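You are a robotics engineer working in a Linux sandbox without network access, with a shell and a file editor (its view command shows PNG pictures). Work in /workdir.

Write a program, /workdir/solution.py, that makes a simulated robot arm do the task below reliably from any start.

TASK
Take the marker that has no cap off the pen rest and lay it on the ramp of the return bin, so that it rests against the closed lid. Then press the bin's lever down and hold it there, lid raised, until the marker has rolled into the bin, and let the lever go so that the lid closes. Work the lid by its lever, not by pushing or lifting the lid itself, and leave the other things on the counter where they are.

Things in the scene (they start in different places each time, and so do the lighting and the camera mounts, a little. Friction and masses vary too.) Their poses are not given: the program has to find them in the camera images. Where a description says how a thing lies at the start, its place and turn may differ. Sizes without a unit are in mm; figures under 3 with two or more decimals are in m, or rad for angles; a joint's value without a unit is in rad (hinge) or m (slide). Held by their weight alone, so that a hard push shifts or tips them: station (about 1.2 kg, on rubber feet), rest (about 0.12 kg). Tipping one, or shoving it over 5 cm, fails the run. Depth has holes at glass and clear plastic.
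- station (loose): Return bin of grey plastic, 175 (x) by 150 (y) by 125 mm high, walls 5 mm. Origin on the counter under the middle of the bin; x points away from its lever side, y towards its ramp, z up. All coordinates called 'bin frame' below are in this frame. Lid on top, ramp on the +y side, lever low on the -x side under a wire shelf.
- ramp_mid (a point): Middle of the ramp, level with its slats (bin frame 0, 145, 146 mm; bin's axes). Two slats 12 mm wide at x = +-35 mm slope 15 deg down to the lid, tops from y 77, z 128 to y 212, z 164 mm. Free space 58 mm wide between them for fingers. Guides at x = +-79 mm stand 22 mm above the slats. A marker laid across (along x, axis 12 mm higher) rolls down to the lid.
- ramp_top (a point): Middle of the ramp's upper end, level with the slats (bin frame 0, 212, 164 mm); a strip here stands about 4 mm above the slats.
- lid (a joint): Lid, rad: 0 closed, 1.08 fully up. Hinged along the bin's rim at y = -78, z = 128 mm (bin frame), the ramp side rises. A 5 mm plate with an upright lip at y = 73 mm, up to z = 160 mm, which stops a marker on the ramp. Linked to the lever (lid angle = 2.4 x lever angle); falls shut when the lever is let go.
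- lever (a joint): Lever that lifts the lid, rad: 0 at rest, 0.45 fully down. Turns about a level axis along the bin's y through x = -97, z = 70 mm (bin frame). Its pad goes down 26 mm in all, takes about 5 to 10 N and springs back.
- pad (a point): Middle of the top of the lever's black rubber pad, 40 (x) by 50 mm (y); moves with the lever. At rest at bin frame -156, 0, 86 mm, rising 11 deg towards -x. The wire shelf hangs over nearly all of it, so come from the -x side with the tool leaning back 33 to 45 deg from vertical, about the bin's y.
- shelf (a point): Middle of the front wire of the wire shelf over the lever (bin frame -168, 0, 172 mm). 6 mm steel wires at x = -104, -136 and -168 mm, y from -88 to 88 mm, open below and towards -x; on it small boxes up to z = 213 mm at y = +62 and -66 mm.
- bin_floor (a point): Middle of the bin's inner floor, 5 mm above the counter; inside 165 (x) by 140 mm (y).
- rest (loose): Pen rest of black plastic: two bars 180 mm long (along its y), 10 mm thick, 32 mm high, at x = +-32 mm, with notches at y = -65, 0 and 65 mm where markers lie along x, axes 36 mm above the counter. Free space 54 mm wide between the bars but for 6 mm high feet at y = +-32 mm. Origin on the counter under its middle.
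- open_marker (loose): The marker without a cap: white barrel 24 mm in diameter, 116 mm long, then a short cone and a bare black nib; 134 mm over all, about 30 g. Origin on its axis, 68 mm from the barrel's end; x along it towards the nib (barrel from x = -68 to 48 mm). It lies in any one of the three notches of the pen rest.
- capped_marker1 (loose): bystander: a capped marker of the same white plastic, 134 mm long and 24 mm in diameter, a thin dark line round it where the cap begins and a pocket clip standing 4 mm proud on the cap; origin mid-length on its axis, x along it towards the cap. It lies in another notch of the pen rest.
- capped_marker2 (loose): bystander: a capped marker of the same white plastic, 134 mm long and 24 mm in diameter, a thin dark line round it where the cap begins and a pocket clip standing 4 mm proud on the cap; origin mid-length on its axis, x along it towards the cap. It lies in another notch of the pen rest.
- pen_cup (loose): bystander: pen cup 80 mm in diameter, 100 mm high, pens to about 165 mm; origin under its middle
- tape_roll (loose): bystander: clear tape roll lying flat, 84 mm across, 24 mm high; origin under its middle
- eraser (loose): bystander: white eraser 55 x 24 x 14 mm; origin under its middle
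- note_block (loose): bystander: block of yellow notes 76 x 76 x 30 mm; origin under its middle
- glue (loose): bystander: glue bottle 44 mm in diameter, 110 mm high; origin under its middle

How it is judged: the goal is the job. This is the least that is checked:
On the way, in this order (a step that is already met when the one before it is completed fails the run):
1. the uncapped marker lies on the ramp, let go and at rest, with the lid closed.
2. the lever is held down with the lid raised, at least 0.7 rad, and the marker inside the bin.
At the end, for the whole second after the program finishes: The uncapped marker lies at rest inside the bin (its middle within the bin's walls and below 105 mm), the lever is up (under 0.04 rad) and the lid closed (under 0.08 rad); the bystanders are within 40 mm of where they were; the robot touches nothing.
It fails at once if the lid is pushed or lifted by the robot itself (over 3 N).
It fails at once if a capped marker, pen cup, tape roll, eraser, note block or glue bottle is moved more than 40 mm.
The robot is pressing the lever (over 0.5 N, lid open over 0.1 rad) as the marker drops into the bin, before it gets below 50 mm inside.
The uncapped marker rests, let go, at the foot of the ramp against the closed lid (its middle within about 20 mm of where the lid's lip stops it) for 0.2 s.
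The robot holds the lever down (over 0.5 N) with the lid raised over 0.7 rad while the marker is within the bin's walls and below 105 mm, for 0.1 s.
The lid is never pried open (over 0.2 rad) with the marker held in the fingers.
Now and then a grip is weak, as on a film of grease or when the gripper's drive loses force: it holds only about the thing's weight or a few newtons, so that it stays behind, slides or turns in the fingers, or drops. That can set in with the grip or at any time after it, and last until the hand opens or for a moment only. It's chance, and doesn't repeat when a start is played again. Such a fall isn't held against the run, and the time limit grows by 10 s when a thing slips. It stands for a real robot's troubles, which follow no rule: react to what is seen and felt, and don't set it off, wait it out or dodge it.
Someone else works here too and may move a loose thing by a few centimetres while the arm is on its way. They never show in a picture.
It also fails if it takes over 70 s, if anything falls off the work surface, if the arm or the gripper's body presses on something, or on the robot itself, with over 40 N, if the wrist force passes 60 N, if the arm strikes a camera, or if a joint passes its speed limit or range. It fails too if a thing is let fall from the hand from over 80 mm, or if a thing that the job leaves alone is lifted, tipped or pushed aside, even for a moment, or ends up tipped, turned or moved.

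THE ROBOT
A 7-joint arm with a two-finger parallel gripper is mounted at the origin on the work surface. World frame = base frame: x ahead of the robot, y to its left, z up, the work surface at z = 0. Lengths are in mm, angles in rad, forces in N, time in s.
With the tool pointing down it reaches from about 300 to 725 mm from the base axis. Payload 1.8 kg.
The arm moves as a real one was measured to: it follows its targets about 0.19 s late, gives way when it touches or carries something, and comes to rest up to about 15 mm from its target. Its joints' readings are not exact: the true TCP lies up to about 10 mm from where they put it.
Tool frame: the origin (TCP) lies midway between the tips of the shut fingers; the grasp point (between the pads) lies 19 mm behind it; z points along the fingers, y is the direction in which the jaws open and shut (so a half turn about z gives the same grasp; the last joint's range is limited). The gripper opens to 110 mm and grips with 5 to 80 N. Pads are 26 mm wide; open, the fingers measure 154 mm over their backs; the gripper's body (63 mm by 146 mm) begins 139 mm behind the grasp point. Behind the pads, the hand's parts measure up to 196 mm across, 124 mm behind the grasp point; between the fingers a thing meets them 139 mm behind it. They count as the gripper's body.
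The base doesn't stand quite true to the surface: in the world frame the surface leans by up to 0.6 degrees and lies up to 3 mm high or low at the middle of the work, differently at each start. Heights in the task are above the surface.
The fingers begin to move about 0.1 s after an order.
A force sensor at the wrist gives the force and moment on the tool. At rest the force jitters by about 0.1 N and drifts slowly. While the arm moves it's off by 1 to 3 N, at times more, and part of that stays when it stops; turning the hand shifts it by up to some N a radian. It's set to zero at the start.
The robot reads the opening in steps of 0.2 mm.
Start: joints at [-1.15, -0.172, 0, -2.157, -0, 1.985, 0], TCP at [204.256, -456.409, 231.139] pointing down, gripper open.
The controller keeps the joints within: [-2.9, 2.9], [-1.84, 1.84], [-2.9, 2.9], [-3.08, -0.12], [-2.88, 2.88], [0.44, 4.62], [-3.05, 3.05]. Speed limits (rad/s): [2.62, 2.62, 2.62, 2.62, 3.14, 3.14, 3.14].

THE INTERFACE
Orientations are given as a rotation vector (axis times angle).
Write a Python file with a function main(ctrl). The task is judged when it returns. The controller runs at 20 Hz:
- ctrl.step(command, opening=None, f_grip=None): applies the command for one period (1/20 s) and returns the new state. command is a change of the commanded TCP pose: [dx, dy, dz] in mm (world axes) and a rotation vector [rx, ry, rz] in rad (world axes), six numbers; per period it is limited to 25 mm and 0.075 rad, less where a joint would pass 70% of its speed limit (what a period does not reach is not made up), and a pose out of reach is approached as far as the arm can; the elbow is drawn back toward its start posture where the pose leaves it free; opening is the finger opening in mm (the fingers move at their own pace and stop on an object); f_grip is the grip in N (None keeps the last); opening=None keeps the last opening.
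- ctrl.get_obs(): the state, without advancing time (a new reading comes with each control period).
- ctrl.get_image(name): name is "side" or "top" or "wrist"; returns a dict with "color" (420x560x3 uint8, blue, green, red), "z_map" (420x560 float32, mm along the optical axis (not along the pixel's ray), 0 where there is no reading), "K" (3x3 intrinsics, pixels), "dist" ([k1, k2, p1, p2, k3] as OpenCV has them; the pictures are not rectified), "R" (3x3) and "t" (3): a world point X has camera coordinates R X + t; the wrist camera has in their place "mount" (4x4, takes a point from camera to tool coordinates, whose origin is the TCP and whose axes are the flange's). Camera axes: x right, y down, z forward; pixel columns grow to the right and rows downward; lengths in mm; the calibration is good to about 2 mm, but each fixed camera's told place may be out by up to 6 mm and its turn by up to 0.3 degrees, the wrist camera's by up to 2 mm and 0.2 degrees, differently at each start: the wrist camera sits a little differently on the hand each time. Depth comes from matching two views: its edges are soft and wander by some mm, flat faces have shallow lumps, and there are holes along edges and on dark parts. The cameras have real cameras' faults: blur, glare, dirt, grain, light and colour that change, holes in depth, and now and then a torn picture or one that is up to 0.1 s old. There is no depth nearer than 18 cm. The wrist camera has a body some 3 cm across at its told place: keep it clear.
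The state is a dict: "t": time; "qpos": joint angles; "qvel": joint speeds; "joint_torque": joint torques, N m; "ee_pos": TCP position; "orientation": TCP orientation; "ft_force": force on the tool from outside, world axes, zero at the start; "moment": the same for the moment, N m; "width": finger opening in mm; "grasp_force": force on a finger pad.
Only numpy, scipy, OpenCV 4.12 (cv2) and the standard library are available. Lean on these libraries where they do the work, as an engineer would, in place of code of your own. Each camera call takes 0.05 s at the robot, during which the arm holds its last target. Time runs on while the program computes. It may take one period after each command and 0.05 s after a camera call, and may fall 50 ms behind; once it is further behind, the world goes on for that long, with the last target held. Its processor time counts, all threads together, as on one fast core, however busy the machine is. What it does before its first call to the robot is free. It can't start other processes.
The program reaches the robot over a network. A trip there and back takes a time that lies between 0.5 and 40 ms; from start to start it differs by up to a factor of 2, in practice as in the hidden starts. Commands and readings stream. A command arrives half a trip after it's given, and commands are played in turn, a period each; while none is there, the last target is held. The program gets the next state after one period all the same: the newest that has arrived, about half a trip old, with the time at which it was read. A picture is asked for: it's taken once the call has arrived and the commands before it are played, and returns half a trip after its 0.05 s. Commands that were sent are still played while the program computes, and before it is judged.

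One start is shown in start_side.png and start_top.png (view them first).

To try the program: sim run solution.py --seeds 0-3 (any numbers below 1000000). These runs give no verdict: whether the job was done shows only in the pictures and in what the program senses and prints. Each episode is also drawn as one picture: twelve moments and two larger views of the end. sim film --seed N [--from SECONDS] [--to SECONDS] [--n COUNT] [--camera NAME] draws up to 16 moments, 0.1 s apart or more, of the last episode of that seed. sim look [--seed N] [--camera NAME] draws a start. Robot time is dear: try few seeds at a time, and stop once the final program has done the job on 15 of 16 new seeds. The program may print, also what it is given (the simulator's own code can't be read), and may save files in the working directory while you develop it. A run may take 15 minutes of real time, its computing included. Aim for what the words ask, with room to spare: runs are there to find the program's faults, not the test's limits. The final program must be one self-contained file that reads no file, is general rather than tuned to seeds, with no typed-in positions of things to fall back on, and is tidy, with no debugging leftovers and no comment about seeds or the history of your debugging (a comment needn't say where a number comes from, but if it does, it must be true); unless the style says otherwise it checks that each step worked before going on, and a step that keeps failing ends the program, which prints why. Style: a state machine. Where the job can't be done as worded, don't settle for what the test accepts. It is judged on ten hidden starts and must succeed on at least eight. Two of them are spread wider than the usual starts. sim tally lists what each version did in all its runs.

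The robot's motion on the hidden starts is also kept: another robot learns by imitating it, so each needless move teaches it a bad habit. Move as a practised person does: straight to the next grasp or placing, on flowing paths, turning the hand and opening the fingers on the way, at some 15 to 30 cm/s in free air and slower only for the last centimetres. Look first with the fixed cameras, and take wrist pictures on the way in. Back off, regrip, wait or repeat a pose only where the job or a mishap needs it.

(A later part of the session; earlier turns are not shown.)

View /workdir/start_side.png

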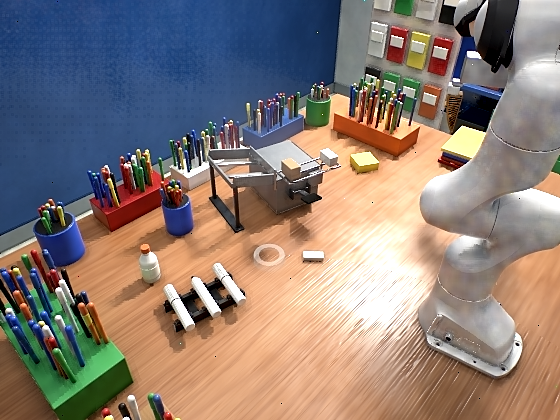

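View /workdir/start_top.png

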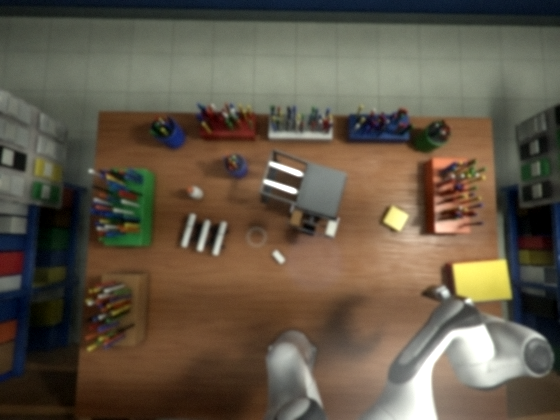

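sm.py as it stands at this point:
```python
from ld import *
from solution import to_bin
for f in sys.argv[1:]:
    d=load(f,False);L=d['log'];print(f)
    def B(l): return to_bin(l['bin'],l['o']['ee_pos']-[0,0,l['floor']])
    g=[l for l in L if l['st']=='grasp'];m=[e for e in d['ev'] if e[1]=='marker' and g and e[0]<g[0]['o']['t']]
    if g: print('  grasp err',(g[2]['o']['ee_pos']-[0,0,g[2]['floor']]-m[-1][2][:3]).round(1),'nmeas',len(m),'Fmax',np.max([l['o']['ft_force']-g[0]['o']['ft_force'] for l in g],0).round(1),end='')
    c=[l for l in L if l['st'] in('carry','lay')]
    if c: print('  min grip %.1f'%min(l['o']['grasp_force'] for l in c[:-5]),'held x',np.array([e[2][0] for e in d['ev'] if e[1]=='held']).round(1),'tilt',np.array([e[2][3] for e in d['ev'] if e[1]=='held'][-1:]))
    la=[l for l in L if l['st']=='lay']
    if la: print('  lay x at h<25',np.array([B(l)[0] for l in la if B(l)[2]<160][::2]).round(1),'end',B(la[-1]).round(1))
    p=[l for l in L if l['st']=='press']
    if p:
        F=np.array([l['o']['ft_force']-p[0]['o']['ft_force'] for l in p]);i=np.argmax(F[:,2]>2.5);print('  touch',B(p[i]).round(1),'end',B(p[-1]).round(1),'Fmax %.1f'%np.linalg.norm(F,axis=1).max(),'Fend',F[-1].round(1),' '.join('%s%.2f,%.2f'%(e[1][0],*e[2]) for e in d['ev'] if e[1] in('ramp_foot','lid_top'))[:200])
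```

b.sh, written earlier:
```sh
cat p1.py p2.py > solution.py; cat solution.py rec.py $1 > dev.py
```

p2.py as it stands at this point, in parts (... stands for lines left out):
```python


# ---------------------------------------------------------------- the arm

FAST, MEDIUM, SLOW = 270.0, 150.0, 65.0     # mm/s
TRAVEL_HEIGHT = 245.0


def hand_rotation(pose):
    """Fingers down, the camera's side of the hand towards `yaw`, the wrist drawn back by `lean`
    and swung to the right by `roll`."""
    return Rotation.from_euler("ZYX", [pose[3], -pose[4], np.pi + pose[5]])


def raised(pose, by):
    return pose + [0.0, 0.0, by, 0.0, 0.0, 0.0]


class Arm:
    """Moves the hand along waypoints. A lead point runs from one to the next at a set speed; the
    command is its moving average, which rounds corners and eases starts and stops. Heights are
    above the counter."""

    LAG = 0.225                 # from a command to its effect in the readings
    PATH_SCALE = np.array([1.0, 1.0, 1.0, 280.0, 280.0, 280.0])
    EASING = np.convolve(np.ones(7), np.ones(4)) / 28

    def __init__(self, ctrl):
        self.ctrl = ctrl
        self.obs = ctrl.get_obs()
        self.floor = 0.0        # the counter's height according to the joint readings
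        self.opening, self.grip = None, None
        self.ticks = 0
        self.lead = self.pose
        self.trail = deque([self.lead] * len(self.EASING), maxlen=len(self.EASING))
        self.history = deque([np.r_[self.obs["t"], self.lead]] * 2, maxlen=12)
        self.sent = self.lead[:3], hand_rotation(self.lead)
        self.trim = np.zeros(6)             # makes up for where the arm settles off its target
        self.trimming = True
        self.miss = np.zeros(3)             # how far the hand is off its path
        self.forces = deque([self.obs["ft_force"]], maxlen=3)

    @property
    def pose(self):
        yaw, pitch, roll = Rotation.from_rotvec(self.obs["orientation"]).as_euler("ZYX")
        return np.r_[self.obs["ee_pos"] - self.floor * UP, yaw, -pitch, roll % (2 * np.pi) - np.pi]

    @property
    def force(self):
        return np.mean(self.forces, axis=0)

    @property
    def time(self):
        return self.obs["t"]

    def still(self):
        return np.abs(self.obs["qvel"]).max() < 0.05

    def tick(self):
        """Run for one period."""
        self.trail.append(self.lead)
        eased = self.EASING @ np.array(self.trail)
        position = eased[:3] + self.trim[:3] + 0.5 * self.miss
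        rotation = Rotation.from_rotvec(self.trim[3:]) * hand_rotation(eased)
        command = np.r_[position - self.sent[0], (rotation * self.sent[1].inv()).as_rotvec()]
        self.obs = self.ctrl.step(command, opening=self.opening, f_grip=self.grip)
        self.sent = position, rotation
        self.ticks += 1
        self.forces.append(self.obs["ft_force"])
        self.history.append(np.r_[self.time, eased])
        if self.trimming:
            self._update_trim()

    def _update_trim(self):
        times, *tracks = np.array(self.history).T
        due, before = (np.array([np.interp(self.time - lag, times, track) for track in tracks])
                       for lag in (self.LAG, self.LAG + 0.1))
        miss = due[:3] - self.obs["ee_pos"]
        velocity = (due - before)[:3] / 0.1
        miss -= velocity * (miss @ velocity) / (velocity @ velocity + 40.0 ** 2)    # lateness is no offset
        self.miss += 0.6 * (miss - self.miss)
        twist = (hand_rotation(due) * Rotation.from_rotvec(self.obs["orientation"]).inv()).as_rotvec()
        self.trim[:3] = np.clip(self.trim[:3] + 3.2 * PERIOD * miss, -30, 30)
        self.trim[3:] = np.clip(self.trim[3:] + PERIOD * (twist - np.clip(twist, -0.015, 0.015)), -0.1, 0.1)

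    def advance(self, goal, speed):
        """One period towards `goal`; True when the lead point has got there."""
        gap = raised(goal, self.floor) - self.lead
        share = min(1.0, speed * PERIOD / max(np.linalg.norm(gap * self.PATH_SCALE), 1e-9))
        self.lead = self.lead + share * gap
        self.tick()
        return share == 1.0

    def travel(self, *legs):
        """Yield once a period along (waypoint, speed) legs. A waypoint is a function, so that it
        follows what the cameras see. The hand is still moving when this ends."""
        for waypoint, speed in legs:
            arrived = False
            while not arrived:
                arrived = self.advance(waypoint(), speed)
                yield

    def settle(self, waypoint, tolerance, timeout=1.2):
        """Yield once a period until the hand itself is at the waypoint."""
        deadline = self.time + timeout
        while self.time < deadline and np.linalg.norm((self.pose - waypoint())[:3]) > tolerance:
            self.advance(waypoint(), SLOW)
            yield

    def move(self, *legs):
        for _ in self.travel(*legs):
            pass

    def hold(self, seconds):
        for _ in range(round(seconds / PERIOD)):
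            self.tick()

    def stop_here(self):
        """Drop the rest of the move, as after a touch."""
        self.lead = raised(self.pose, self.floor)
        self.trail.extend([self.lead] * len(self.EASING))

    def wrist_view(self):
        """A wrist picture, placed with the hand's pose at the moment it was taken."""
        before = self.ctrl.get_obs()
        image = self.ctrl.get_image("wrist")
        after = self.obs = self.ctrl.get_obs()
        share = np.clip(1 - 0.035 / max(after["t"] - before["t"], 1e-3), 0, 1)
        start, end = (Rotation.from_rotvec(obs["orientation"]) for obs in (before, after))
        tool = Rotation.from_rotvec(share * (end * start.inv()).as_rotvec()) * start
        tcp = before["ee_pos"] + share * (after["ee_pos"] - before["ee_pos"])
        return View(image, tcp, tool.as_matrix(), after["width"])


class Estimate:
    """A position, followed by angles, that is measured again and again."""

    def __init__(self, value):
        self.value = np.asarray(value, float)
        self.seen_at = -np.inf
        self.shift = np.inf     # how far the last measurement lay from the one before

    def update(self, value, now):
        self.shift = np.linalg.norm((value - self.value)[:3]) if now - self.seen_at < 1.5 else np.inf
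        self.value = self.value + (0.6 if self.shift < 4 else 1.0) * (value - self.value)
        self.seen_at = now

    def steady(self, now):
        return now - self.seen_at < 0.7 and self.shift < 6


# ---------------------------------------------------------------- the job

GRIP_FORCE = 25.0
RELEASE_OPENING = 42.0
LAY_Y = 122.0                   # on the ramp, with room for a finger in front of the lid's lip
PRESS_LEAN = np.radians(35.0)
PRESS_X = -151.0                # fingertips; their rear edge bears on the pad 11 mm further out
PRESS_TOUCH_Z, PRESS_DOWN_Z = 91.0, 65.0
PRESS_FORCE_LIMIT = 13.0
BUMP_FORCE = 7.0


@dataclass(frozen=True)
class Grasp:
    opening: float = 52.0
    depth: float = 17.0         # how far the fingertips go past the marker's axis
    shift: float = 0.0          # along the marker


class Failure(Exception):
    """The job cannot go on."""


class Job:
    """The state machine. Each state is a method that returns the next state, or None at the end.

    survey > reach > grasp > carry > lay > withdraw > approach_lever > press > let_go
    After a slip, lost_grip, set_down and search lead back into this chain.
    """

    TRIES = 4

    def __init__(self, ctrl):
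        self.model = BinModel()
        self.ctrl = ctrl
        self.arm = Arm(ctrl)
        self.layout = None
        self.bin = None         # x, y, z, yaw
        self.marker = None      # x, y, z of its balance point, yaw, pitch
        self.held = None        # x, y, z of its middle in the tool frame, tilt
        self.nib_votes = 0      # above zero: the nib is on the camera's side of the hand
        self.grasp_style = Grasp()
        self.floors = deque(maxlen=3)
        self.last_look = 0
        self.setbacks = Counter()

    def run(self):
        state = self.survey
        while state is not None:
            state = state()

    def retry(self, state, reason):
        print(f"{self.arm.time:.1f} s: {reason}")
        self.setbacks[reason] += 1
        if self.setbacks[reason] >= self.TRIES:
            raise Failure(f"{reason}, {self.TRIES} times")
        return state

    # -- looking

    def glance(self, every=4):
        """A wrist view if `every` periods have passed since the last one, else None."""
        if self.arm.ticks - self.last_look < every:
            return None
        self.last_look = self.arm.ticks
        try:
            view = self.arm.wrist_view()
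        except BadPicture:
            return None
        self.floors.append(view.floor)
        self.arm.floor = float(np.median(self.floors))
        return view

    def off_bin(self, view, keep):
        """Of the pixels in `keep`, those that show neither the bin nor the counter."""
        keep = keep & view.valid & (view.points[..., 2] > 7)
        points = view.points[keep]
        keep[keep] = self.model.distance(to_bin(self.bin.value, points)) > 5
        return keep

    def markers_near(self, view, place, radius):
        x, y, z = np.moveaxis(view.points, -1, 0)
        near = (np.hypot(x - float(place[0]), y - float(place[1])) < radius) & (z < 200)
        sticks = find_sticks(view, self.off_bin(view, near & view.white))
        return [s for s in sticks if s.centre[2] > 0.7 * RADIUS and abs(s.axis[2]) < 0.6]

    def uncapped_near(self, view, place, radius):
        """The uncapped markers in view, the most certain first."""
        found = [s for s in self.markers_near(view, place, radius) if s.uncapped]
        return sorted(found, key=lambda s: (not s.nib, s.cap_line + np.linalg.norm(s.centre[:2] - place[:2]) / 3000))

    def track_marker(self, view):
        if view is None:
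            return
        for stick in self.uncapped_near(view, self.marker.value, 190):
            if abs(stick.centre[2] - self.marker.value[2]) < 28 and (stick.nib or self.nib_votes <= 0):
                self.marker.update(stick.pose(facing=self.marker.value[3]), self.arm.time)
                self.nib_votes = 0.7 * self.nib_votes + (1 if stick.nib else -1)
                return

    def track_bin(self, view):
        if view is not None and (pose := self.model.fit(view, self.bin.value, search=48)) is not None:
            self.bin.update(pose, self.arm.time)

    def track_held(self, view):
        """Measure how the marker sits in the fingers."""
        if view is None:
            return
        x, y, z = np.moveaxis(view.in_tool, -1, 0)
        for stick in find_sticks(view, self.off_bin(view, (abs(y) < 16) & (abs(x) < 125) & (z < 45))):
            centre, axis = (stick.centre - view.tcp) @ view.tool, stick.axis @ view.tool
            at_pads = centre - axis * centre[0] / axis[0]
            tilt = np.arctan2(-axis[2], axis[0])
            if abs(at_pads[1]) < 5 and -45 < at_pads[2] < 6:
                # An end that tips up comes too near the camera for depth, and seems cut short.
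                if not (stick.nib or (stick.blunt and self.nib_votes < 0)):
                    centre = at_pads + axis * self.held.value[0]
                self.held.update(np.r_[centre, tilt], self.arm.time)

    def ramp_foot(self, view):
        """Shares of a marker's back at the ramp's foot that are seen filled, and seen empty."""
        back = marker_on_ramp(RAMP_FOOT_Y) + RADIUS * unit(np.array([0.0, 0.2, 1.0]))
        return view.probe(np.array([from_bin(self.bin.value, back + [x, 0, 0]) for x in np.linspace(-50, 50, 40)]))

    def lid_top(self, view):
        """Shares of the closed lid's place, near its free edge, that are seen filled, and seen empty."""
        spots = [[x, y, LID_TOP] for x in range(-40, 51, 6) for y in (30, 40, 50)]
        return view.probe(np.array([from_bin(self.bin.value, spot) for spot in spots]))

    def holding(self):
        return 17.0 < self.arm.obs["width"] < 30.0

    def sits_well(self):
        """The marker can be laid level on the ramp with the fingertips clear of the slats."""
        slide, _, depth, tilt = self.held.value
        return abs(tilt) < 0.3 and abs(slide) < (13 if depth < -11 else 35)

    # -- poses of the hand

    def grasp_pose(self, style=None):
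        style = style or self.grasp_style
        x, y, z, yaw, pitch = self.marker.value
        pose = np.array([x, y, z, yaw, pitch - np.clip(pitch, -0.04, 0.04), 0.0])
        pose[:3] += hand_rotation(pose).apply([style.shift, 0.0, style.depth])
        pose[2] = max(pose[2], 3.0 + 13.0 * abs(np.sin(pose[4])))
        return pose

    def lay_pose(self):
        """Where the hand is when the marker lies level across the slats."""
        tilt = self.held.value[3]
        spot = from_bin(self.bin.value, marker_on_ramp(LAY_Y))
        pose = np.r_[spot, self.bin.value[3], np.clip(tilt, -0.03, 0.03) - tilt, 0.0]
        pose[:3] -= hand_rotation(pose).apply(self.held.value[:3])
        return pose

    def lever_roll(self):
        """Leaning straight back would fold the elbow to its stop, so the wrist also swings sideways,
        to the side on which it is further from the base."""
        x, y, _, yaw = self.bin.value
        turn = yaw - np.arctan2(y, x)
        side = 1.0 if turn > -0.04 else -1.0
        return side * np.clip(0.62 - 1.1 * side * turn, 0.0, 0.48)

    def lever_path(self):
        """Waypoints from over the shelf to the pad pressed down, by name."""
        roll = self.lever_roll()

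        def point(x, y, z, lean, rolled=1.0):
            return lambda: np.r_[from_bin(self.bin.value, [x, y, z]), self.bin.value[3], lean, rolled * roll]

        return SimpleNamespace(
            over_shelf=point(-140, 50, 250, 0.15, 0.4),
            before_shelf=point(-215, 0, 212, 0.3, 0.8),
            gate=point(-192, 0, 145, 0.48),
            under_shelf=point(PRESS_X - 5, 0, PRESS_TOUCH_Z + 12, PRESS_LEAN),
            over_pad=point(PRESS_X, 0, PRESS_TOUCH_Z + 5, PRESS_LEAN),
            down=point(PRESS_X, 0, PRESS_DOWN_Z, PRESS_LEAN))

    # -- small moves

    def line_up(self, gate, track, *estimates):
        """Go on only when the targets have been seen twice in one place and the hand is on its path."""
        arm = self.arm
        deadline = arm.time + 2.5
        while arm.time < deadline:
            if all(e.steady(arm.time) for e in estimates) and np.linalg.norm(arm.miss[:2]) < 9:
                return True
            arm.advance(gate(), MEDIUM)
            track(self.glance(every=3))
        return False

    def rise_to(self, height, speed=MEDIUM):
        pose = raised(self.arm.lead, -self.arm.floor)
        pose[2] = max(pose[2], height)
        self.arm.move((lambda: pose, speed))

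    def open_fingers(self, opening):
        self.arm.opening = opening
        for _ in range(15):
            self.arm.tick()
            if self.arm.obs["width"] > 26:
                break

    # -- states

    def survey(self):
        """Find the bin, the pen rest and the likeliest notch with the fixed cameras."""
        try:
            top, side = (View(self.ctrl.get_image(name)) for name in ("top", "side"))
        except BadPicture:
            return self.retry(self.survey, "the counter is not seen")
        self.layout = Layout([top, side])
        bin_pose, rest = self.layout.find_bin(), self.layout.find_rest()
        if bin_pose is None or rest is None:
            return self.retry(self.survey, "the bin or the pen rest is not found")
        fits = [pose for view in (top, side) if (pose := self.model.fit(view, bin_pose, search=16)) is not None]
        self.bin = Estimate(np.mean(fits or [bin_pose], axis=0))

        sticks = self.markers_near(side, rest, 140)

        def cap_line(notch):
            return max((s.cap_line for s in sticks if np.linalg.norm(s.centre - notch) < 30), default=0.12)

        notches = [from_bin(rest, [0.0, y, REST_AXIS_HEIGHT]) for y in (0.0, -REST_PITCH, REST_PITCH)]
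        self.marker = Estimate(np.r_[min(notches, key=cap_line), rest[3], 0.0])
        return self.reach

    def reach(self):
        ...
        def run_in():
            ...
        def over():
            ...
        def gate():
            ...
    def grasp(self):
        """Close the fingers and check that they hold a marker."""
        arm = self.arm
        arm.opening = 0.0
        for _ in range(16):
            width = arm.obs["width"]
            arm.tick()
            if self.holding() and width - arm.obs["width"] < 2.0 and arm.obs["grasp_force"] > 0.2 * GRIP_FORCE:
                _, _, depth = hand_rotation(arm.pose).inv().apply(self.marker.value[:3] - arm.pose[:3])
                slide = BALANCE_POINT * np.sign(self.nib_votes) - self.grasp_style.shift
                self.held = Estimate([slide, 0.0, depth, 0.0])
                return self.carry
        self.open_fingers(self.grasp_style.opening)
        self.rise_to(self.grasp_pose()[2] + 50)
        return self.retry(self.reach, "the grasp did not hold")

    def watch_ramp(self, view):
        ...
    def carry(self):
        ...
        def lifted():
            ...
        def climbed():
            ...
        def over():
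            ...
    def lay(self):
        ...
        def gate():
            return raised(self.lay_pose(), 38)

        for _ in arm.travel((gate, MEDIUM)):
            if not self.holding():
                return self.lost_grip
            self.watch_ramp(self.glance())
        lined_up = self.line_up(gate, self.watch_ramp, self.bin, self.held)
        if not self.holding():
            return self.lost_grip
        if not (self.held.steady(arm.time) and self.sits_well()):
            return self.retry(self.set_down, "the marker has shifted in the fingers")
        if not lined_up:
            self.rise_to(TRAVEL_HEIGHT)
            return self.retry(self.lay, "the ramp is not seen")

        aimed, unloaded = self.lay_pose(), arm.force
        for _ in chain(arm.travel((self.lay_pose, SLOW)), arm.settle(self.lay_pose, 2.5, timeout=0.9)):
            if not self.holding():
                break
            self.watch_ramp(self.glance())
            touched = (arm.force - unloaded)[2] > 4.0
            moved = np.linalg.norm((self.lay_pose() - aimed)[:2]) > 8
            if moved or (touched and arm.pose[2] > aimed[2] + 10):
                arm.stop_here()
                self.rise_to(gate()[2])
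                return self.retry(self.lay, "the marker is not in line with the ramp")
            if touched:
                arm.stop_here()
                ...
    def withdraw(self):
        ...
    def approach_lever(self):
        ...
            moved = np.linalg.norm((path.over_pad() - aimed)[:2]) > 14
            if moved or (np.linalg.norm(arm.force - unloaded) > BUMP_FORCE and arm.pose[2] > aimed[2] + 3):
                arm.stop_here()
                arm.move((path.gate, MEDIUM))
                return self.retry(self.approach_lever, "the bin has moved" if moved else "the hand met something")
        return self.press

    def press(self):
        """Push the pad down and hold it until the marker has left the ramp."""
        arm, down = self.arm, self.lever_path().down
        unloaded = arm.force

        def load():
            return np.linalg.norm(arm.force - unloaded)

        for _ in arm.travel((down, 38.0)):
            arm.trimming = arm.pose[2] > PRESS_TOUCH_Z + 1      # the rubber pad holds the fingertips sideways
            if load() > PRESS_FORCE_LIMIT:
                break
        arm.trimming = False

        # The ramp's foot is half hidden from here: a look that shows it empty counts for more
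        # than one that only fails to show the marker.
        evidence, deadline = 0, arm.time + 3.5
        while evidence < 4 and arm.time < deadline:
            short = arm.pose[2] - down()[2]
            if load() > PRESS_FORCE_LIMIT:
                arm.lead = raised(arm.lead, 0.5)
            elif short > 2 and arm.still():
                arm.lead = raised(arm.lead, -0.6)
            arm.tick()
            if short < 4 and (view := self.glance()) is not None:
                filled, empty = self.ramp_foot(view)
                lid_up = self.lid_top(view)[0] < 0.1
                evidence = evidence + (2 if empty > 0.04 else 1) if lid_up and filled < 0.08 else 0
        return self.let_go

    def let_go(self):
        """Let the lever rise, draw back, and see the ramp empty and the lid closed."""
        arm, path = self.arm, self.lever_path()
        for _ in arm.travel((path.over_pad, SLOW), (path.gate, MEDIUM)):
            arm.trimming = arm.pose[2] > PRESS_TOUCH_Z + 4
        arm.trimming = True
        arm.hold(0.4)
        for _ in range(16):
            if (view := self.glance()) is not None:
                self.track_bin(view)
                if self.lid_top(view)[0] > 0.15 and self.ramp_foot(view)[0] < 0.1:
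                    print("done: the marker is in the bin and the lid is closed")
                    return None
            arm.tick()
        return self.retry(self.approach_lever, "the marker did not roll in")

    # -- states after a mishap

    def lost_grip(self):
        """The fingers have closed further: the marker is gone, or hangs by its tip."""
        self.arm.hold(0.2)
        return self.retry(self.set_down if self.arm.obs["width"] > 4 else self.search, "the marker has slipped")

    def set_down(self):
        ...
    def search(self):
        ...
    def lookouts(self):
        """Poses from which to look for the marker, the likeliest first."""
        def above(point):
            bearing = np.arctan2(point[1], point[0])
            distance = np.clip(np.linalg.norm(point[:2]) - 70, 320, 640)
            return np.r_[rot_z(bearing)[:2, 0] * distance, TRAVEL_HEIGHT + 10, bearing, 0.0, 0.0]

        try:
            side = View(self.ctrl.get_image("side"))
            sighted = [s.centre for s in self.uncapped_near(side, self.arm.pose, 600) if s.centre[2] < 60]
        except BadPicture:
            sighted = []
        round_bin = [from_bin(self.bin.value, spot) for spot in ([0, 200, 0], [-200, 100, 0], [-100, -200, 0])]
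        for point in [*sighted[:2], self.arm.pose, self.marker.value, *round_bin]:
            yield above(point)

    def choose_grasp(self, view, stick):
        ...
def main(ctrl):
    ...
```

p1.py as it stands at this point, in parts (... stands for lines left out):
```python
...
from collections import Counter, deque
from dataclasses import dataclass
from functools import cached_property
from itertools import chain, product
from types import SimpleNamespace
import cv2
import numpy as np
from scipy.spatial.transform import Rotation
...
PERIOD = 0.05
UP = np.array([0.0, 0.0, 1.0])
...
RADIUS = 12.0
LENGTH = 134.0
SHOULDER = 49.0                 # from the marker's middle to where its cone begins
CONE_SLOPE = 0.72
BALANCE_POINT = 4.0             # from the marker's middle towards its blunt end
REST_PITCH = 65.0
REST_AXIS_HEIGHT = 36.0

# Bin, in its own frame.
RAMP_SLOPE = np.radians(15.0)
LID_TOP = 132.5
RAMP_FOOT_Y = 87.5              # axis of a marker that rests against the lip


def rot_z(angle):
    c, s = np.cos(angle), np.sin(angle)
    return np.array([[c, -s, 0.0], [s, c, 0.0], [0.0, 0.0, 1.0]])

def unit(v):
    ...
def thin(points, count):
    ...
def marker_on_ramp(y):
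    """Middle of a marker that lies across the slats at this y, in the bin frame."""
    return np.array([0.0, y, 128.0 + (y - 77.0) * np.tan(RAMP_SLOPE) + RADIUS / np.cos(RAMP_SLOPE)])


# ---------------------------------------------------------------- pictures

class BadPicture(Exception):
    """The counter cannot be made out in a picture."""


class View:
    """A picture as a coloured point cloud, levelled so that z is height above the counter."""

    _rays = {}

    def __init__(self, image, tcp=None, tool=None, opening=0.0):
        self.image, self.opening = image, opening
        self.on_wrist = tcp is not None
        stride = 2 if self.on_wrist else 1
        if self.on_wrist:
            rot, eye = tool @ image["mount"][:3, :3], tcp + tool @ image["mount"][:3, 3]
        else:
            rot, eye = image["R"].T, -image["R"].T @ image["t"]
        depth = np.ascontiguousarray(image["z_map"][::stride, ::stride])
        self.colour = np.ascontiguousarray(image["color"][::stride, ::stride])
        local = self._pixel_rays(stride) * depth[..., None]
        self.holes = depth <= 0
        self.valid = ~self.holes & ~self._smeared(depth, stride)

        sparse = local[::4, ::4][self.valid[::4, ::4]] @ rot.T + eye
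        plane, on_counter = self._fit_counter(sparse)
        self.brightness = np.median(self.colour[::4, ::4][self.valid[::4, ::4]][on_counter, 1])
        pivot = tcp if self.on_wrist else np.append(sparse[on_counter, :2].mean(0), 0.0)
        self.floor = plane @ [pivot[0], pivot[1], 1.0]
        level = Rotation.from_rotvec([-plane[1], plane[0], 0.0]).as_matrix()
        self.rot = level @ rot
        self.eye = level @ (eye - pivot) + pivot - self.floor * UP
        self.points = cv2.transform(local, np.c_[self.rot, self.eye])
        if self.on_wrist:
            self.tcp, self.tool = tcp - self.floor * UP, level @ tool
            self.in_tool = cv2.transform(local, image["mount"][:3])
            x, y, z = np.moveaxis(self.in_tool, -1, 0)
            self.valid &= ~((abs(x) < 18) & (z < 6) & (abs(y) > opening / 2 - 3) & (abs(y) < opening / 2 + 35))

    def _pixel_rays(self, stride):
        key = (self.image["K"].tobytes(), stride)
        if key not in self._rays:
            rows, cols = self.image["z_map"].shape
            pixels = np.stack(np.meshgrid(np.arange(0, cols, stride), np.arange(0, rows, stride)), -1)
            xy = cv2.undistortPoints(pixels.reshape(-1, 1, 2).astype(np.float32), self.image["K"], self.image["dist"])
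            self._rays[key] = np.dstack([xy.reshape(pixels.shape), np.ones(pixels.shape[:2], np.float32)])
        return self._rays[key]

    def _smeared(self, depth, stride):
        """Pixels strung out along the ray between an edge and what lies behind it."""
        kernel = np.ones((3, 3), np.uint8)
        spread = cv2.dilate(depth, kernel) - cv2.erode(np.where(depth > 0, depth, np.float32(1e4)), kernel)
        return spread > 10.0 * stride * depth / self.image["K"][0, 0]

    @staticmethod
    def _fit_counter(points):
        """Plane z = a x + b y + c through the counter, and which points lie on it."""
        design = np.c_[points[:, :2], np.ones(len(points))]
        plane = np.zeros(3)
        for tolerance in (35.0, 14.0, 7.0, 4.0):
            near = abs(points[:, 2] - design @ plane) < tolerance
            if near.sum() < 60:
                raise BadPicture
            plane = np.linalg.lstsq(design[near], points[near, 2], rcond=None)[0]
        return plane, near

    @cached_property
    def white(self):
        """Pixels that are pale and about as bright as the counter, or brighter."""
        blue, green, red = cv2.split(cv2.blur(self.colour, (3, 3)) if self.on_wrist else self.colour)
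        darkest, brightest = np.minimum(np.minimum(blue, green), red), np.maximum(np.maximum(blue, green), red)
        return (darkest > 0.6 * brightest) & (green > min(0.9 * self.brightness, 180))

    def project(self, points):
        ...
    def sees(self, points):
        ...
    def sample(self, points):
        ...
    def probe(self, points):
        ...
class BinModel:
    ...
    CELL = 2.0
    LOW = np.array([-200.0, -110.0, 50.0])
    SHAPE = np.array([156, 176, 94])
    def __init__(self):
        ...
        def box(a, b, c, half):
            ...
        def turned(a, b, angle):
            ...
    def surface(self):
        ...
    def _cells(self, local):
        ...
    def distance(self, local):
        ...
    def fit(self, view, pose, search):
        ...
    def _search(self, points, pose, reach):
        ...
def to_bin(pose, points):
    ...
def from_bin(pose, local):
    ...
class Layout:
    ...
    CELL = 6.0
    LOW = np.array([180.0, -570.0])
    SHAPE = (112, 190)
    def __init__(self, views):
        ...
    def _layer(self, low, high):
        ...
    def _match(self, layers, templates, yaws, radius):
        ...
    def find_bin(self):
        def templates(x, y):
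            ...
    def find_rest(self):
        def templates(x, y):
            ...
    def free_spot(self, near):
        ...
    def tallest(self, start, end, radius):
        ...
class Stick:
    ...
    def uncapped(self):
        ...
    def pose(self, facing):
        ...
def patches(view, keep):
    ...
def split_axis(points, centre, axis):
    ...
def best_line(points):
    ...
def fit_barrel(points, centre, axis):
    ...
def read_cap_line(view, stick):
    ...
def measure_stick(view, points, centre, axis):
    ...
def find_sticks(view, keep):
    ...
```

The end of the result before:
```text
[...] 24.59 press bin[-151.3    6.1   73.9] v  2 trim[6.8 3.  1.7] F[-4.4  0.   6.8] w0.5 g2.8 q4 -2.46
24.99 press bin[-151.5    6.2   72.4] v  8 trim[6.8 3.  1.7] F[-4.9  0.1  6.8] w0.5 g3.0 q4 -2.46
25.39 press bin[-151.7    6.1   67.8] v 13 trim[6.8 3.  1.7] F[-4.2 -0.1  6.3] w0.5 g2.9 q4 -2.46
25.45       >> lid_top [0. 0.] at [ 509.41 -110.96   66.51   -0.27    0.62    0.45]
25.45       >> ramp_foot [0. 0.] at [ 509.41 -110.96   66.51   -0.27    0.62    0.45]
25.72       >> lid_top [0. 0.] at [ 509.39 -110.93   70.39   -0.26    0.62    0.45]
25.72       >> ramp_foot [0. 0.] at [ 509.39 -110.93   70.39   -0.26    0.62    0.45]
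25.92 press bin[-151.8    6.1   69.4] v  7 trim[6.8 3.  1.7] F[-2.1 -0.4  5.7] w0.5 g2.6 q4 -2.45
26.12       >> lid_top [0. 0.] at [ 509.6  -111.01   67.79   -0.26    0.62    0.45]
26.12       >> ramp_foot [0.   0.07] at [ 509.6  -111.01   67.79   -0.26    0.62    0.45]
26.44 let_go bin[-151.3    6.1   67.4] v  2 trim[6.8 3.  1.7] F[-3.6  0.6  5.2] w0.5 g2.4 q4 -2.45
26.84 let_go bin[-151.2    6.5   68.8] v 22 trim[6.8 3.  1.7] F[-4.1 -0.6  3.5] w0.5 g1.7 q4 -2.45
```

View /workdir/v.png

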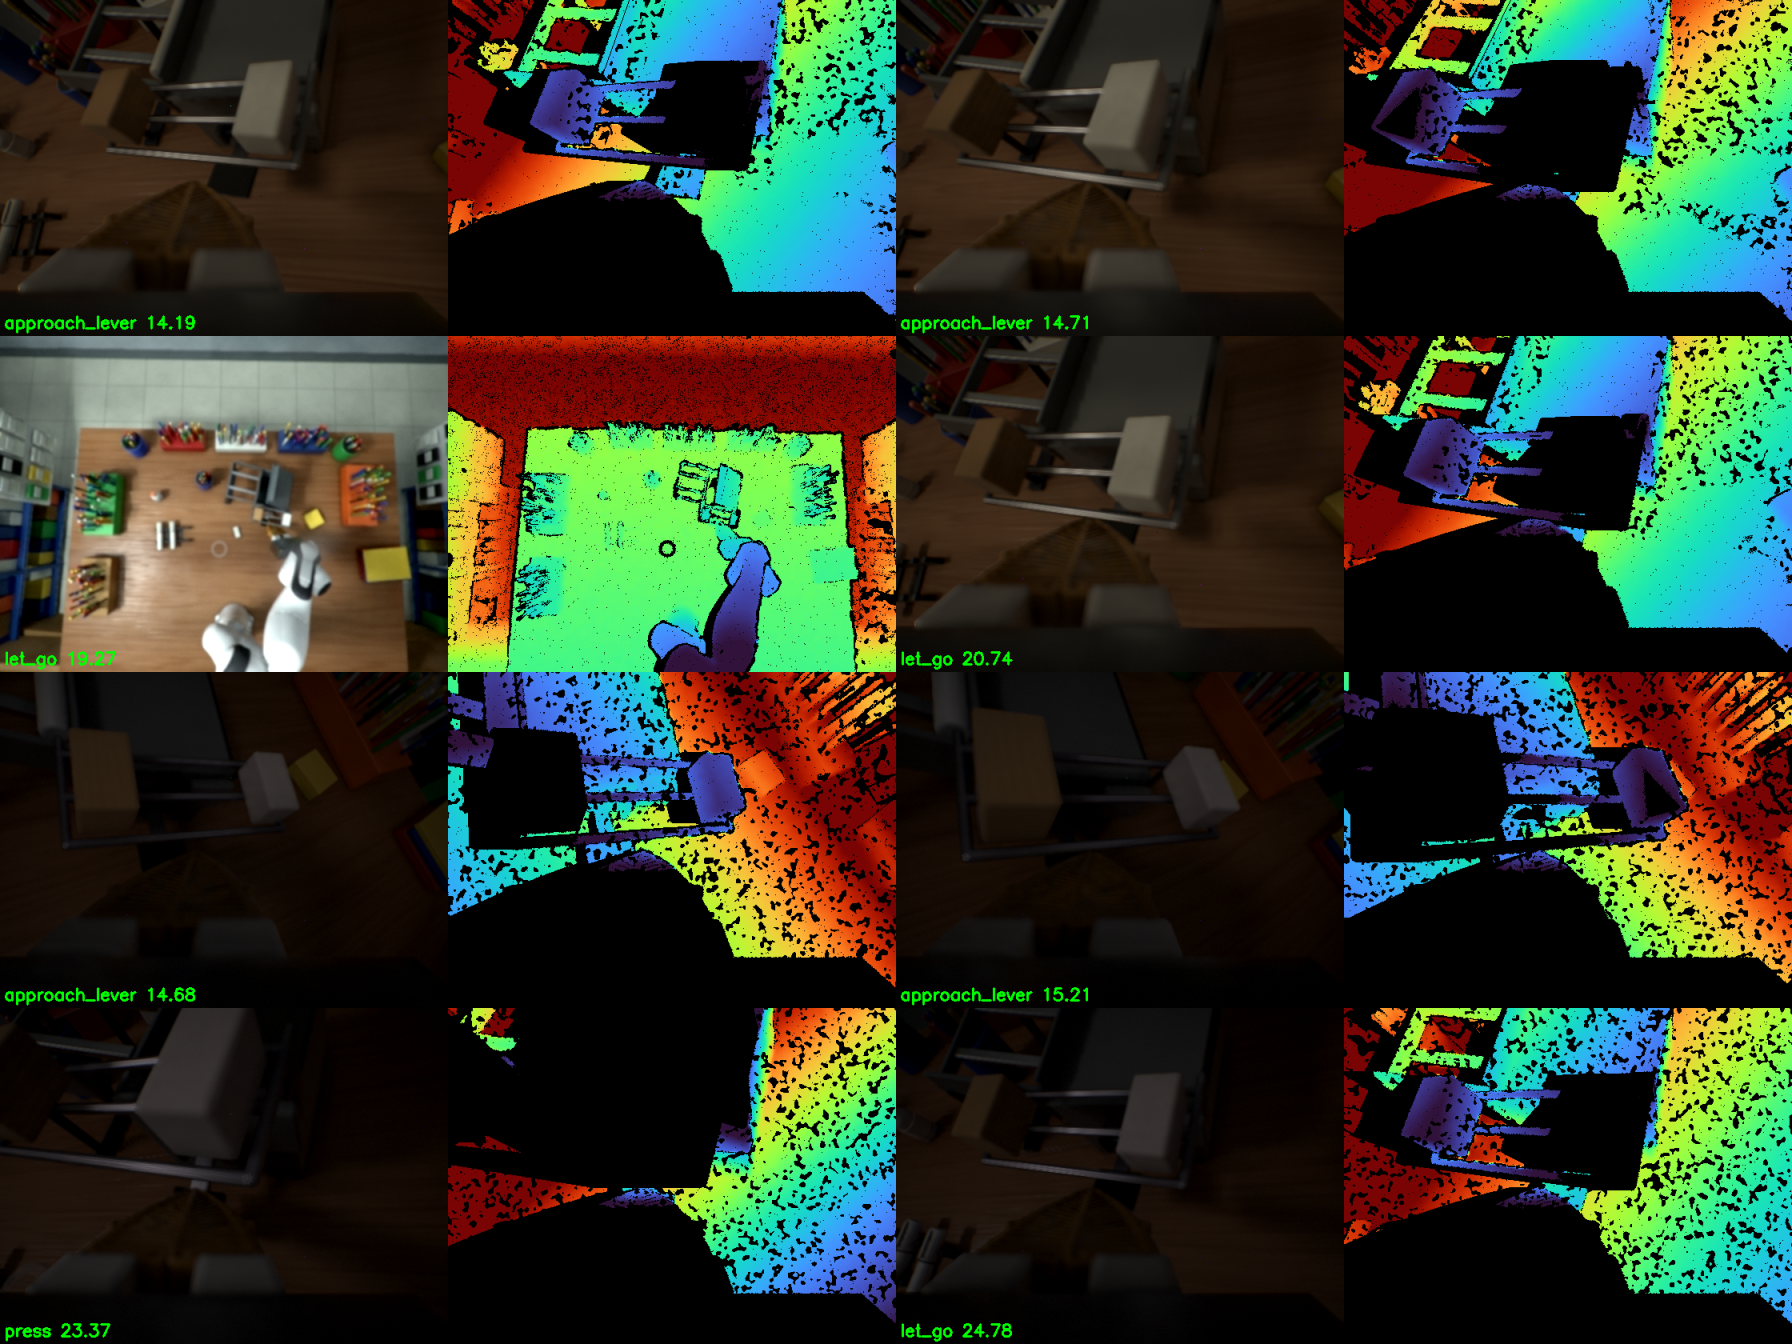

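```bash
cd /workdir; python3 - <<'E'
s=open('p2.py').read()
def rep(a,b):
    global s
    assert a in s,a
    s=s.replace(a,b)
rep('''    def still(self):
        return np.abs(self.obs["qvel"]).max() < 0.05

''','')
rep("        self.trimming = True\n        self.miss","        self.trim_axes = EVERY_AXIS\n        self.miss")
rep("TRAVEL_HEIGHT = 245.0\n","TRAVEL_HEIGHT = 245.0\nEVERY_AXIS, HEIGHT_ONLY, NO_AXIS = np.ones(6), np.eye(6)[2], np.zeros(6)\n")
rep("        if self.trimming:\n            self._update_trim()","        self._update_trim()")
a=s.index("        self.miss += 0.6");b=s.index("    def advance")
s=s[:a]+'''        twist = (hand_rotation(due) * Rotation.from_rotvec(self.obs["orientation"]).inv()).as_rotvec()
        self.miss += 0.6 * (miss - self.miss) * self.trim_axes[:3]
        rate = np.r_[3.2 * miss, twist - np.clip(twist, -0.015, 0.015)]
        self.trim = np.clip(self.trim + PERIOD * rate * self.trim_axes, -self.TRIM_LIMIT, self.TRIM_LIMIT)

'''+s[b:]
rep("    EASING =","    TRIM_LIMIT = np.array([25.0, 25.0, 25.0, 0.1, 0.1, 0.1])\n    EASING =")
rep("    def lever_roll(self):","    @cached_property\n    def lever_roll(self):")
rep("roll = self.lever_roll()","roll = self.lever_roll")
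rep("PRESS_TOUCH_Z, PRESS_DOWN_Z = 91.0, 65.0","PRESS_TOUCH_Z, PRESS_DOWN_Z = 92.0, 66.0\nLID_RAISED = 0.85")
rep('''    def off_bin(self''','''    def fixed_view(self, name):
        try:
            return View(self.ctrl.get_image(name))
        except BadPicture:
            return None

    def off_bin(self''')
rep('''        try:
            top, side = (View(self.ctrl.get_image(name)) for name in ("top", "side"))
        except BadPicture:
''','''        top, side = self.fixed_view("top"), self.fixed_view("side")
        if top is None or side is None:
''')
rep('''        try:
            side = View(self.ctrl.get_image("side"))
            sighted = [s.centre for s in self.uncapped_near(side, self.arm.pose, 600) if s.centre[2] < 60]
        except BadPicture:
            sighted = []
''','''        side = self.fixed_view("side")
        sticks = self.uncapped_near(side, self.arm.pose, 600) if side else []
        sighted = [s.centre for s in sticks if s.centre[2] < 60]
''')
rep('''    def holding(self):''','''    def lid_angle(self):
        """The raised lid's angle according to the top camera; None if it does not show."""
        if (view := self.fixed_view("top")) is None:
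            return None
        x, y, z = to_bin(self.bin.value, view.points[view.valid & (view.points[..., 2] > 160)]).T
        y, z = y - LID_HINGE[0], z - LID_HINGE[1]
        on_lid = (abs(x - 15) < 55) & (y > 10) & (y < 115) & (np.hypot(y, z) < 135)
        return np.median(np.arctan2(z[on_lid] - 5, y[on_lid])) if on_lid.sum() > 30 else None

    def white_at_foot(self):
        """The side camera shows a white bar at the ramp's foot."""
        if (view := self.fixed_view("side")) is None:
            return True
        middle = marker_on_ramp(RAMP_FOOT_Y)
        shares = []
        for lift in (-4.0, 2.0, 8.0):
            line = np.array([from_bin(self.bin.value, middle + [x, 0, lift]) for x in range(-30, 51, 4)])
            u, v = np.rint(view.project(line)).astype(int).T
            shares.append(view.white[v, u].mean())
        return max(shares) > 0.7

    def holding(self):''')
a=s.index("    def press(self)");b=s.index("        arm.hold(0.4)\n        for _ in range(16)")
s=s[:a]+'''    def press(self):
        """Push the pad down until the lid is up."""
        arm, down = self.arm, self.lever_path().down
        unloaded = arm.force
        for _ in chain(arm.travel((down, 40.0)), arm.settle(down, 3.5, timeout=0.8)):
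            if arm.pose[2] < PRESS_TOUCH_Z + 2:
                arm.trim_axes = HEIGHT_ONLY         # the rubber pad holds the fingertips sideways
            if np.linalg.norm(arm.force - unloaded) > PRESS_FORCE_LIMIT:
                break

        arm.trim_axes = NO_AXIS
        for _ in range(8):
            angle = self.lid_angle()
            if (arm.pose[2] < down()[2] + 1.5) if angle is None else (angle > LID_RAISED):
                return self.hold_open
            if np.linalg.norm(arm.force - unloaded) > PRESS_FORCE_LIMIT + 2 or arm.pose[2] < PRESS_DOWN_Z - 10:
                break
            arm.lead = raised(arm.lead, -2.0)
            arm.hold(0.2)
        self.leave_lever()
        return self.retry(self.approach_lever, "the lid did not rise")

    def hold_open(self):
        """Keep the lever down until the marker has left the ramp and had time to drop."""
        for _ in range(6):
            gone = not self.white_at_foot()
            self.arm.hold(0.25)
            if gone:
                break
        return self.let_go

    def let_go(self):
        """Let the lever rise, draw back, and see the ramp empty and the lid closed."""
        arm = self.arm
        self.leave_lever()
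'''+s[b:].replace("        arm.hold(0.4)\n        for _ in range(16)","        for _ in range(16)",1)
rep('''    # -- states

''','''    def leave_lever(self):
        arm, path = self.arm, self.lever_path()
        for _ in arm.travel((path.over_pad, SLOW), (path.gate, MEDIUM)):
            if arm.pose[2] > PRESS_TOUCH_Z:
                arm.trim_axes = EVERY_AXIS
        arm.trim_axes = EVERY_AXIS
        arm.hold(0.5)

    # -- states

''')
rep("press > let_go","press > hold_open > let_go")
rep('''                self.rise_to(gate()[2])
                return self.retry(self.lay''','''                self.rise_to(gate()[2])
                for _ in arm.settle(gate, 4.0):
                    self.watch_ramp(self.glance())
                return self.retry(self.lay''')
open('p2.py','w').write(s)
s=open('p1.py').read()
rep("LID_TOP = 132.5\n","LID_HINGE = (-78.0, 128.0)      # y, z\nLID_TOP = 132.5\n")
open('p1.py','w').write(s)
E
cat > hook.py <<'E'
def HOOK(j):
    la,wf=j.lid_angle,j.white_at_foot;R=[]
    def a():
        r=la();R.append('lid %s z%.0f'%(r and round(float(r),2),j.arm.pose[2]));return r
    def w():
        r=wf();R.append('white %d'%r);return r
    j.lid_angle,j.white_at_foot=a,w
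    lg=j.let_go
    def let_go():
        print(R);return lg()
    j.let_go=let_go
    if CHECK:
        pr=j.press;ho=j.hold_open
        def press(): w();return pr()
        def hold_open():
            r=ho();a();return r
        j.press,j.hold_open=press,hold_open
CHECK=1
E
mv data/r_* old/; sh b.sh hook.py; sim run dev.py --seeds 2,5,17-20 2>&1 | grep -v drawn; python3 sm.py data/r_*pkl
```

```text
seed 2: ran (22.54 s, 0.64 s of it while the program computed)
  peaks (forces smoothed over 0.04 s; joint_speed as a share of its limit): {'wrist_N': 10.37, 'joint_speed': 0.39}; upsets: ['station was moved 19 mm at 10.2 s']
  printed:
    11.5 s: the marker is not in line with the ramp
    ['white 1', 'lid 0.85 z66', 'lid 1.01 z62', 'white 0', 'lid 1.04 z61']
    done: the marker is in the bin and the lid is closed
    survey@0.0 reach@0.0 grasp@6.2 carry@6.5 lay@8.8 lay@11.5 withdraw@13.3 approach_lever@14.2 press@17.2 hold_open@18.9 let_go@19.3 
     /workdir/data/r_225711517.pkl bin [ 643.86 -145.75   -0.47   -0.26] marker [448.13 274.    35.2   -0.25  -0.  ] held [  3.45   1.17 -17.58   0.02] q4min -2.72
seed 5: ran (20.22 s, 0.57 s of it while the program computed)
  peaks (forces smoothed over 0.04 s; joint_speed as a share of its limit): {'wrist_N': 10.09, 'joint_speed': 0.38}
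  printed:
    ['white 1', 'lid 0.87 z68', 'white 0', 'lid None z62']
    done: the marker is in the bin and the lid is closed
    survey@0.0 reach@0.0 grasp@6.5 carry@6.8 lay@9.3 withdraw@11.4 approach_lever@12.3 press@15.3 hold_open@16.8 let_go@17.2 
     /workdir/data/r_225711769.pkl bin [ 601.58 -108.12    0.7    -0.2 ] marker [383.59 382.08  35.51  -0.25   0.  ] held [ 0.52  1.66 -5.5   0.  ] q4min -2.89
seed 17: ran (20.05 s, 0.45 s of it while the program computed)
  peaks (forces smoothed over 0.04 s; joint_speed as a share of its limit): {'wrist_N': 10.72, 'joint_speed': 0.39}
  printed:
    ['white 1', 'lid 0.75 z67', 'lid None z63', 'white 0', 'lid None z62']
    done: the marker is in the bin and the lid is closed
    survey@0.0 reach@0.0 grasp@6.1 carry@6.4 lay@8.8 withdraw@11.0 approach_lever@11.8 press@14.9 hold_open@16.6 let_go@17.0 
     /workdir/data/r_225704345.pkl bin [ 623.63 -184.6    -0.18   -0.19] marker [412.03 246.93  35.64   0.07  -0.  ] held [  4.05   0.64 -17.49   0.02] q4min -2.71
seed 18: ran (22.5 s, 0.45 s of it while the program computed)
  peaks (forces smoothed over 0.04 s; joint_speed as a share of its limit): {'wrist_N': 10.19, 'joint_speed': 0.4}; upsets: ['station was moved 35 mm at 10.5 s']
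  printed:
    12.0 s: the marker is not in line with the ramp
    ['white 1', 'lid 0.89 z68', 'white 0', 'lid 1.05 z64']
    done: the marker is in the bin and the lid is closed
    survey@0.0 reach@0.0 grasp@6.6 carry@6.9 lay@9.5 lay@12.0 withdraw@13.8 approach_lever@14.6 press@17.7 hold_open@19.1 let_go@19.5 
     /workdir/data/r_225716203.pkl bin [649.75 -83.93   1.09  -0.27] marker [458.38 410.02  35.75   0.05  -0.01] held [  2.34   1.59 -17.81   0.02] q4min -2.66
seed 19: ran (20.22 s, 0.47 s of it while the program computed)
  peaks (forces smoothed over 0.04 s; joint_speed as a share of its limit): {'wrist_N': 11.26, 'joint_speed': 0.45}
  printed:
    ['white 1', 'lid 0.69 z69', 'lid None z64', 'white 0', 'lid None z64']
    done: the marker is in the bin and the lid is closed
    survey@0.0 reach@0.0 grasp@6.3 carry@6.6 lay@9.3 withdraw@11.3 approach_lever@12.1 press@15.2 hold_open@16.9 let_go@17.2 
     /workdir/data/r_225786173.pkl bin [ 640.9  -244.94   -0.11   -0.3 ] marker [447.21 261.46  35.52   0.04  -0.  ] held [  3.41   0.06 -16.9    0.04] q4min -2.63
seed 20: ran (19.98 s, 0.46 s of it while the program computed)
  peaks (forces smoothed over 0.04 s; joint_speed as a share of its limit): {'wrist_N': 9.3, 'joint_speed': 0.37}; upsets: ['station was moved 26 mm at 9.1 s']
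  printed:
    ['white 1', 'lid 0.87 z67', 'white 0', 'lid 1.04 z64']
    done: the marker is in the bin and the lid is closed
    survey@0.0 reach@0.0 grasp@6.4 carry@6.7 lay@9.0 withdraw@11.3 approach_lever@12.1 press@15.1 hold_open@16.7 let_go@17.0 
     /workdir/data/r_225791308.pkl bin [ 593.31 -135.32    0.14   -0.16] marker [456.57 230.13  35.63   0.28  -0.  ] held [  4.22   0.86 -17.5    0.02] q4min -2.85
6 run
data/r_225704345.pkl
  grasp err [ -0.    0.  -15.5] nmeas 12 Fmax [0.2 0.2 5.5]  min grip 25.0 held x [3.8 3.6 3.5 3.9 3.6 3.7 4.3 3.6 4.4 4.  4.1] tilt [0.02]
  lay x at h<25 [-4.2 -3.1 -1.5 -1.  -1.2 -1.8 -2.  -1.9] end [ -1.8 121.7 134.9]
  touch [-150.5   -2.7   92.4] end [-150.7   -1.9   62.8] Fmax 10.7 Fend [-1.4 -0.1  4.5] r0.47,0.00 l0.85,0.00 r0.00,0.15
data/r_225711517.pkl
  grasp err [ -0.5   0.6 -16. ] nmeas 11 Fmax [0.1 0.1 5.8]  min grip 25.0 held x [3.2 3.4 3.5 3.5 3.5 3.4 3.6 3.7 3.6 3.9 3.3 3.5 3.4 3.7 3.2 3.8 3.  3.4 3.5] tilt [0.02]
  lay x at h<25 [-1.7 -0.7 -3.7 -4.3 -3.5 -1.1 -0.2  0.8 -9.4 -8.7 -7.1 -6.3 -5.7 -5.5 -5.4] end [ -5.4 123.  135.4]
  touch [-151.4   -2.7   91.8] end [-152.1   -2.4   62.5] Fmax 10.4 Fend [-2.5 -0.3  3.3] r0.47,0.00 l0.65,0.00 r0.00,0.05
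data/r_225711769.pkl
  grasp err [  0.5  -0.2 -15.6] nmeas 11 Fmax [0.  0.1 6.8]  min grip 1.2 held x [0.8 0.3 0.6 0.6 0.3 0.5 0.8 0.6 0.9 0.5 0.4] tilt [0.]
  lay x at h<25 [2.4 2.5 2.  1.7 1.7 1.8] end [  1.8 123.5 146.9]
  touch [-150.8   -3.3   90.9] end [-151.5   -2.8   67.8] Fmax 10.3 Fend [-4.3  0.2  5.8] r0.45,0.00 l0.44,0.00 r0.00,0.05
data/r_225716203.pkl
  grasp err [  1.1  -0.7 -15.7] nmeas 11 Fmax [0.  0.5 4.5]  min grip 25.0 held x [2.3 2.3 2.4 2.3 1.9 1.9 2.1 2.3 2.2 2.4 2.1 2.2 2.3 2.  2.1 2.6 2.4 2.5 2.2] tilt [0.03]
  lay x at h<25 [-27.1 -26.8 -25.2 -24.2  -3.3  -2.7  -2.3  -2.2  -2.4  -2.3  -2.2] end [ -2.2 123.9 135. ]
  touch [-150.6   -3.2   92.2] end [-151.7   -2.4   67.3] Fmax 10.1 Fend [-2.2 -1.2  4.3] r0.47,0.00 l0.56,0.00 r0.00,0.00
data/r_225786173.pkl
  grasp err [  0.2   0.3 -14.9] nmeas 12 Fmax [0.  0.6 6.5]  min grip 25.0 held x [3.3 3.1 3.5 3.4 3.8 3.5 4.1 3.9 3.3 3.3] tilt [0.04]
  lay x at h<25 [-3.7 -2.5 -0.6 -0.4 -0.8 -1.3 -1.4] end [ -1.3 121.9 135.7]
  touch [-149.5   -0.7   93.4] end [-150.1   -0.8   64.5] Fmax 11.6 Fend [-2.7  0.3  4.2] r0.47,0.00 l0.77,0.00 r0.00,0.10
data/r_225791308.pkl
  grasp err [ -0.2   0.  -15.6] nmeas 11 Fmax [0.4 0.5 5.6]  min grip 25.0 held x [4.4 4.4 4.1 4.6 4.4 4.  4.1 4.1 4.4 4.2 4.4 4.1] tilt [0.02]
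  lay x at h<25 [-0.6 -2.2 -4.  -5.  -5.8 -5.8 -5.4 -5.4] end [ -5.4 123.7 136.4]
  touch [-145.6   -1.2   93.8] end [-147.9   -1.4   66.8] Fmax 10.0 Fend [-0.3 -0.5  4.9] r0.47,0.00 l0.67,0.00 r0.00,0.00
```

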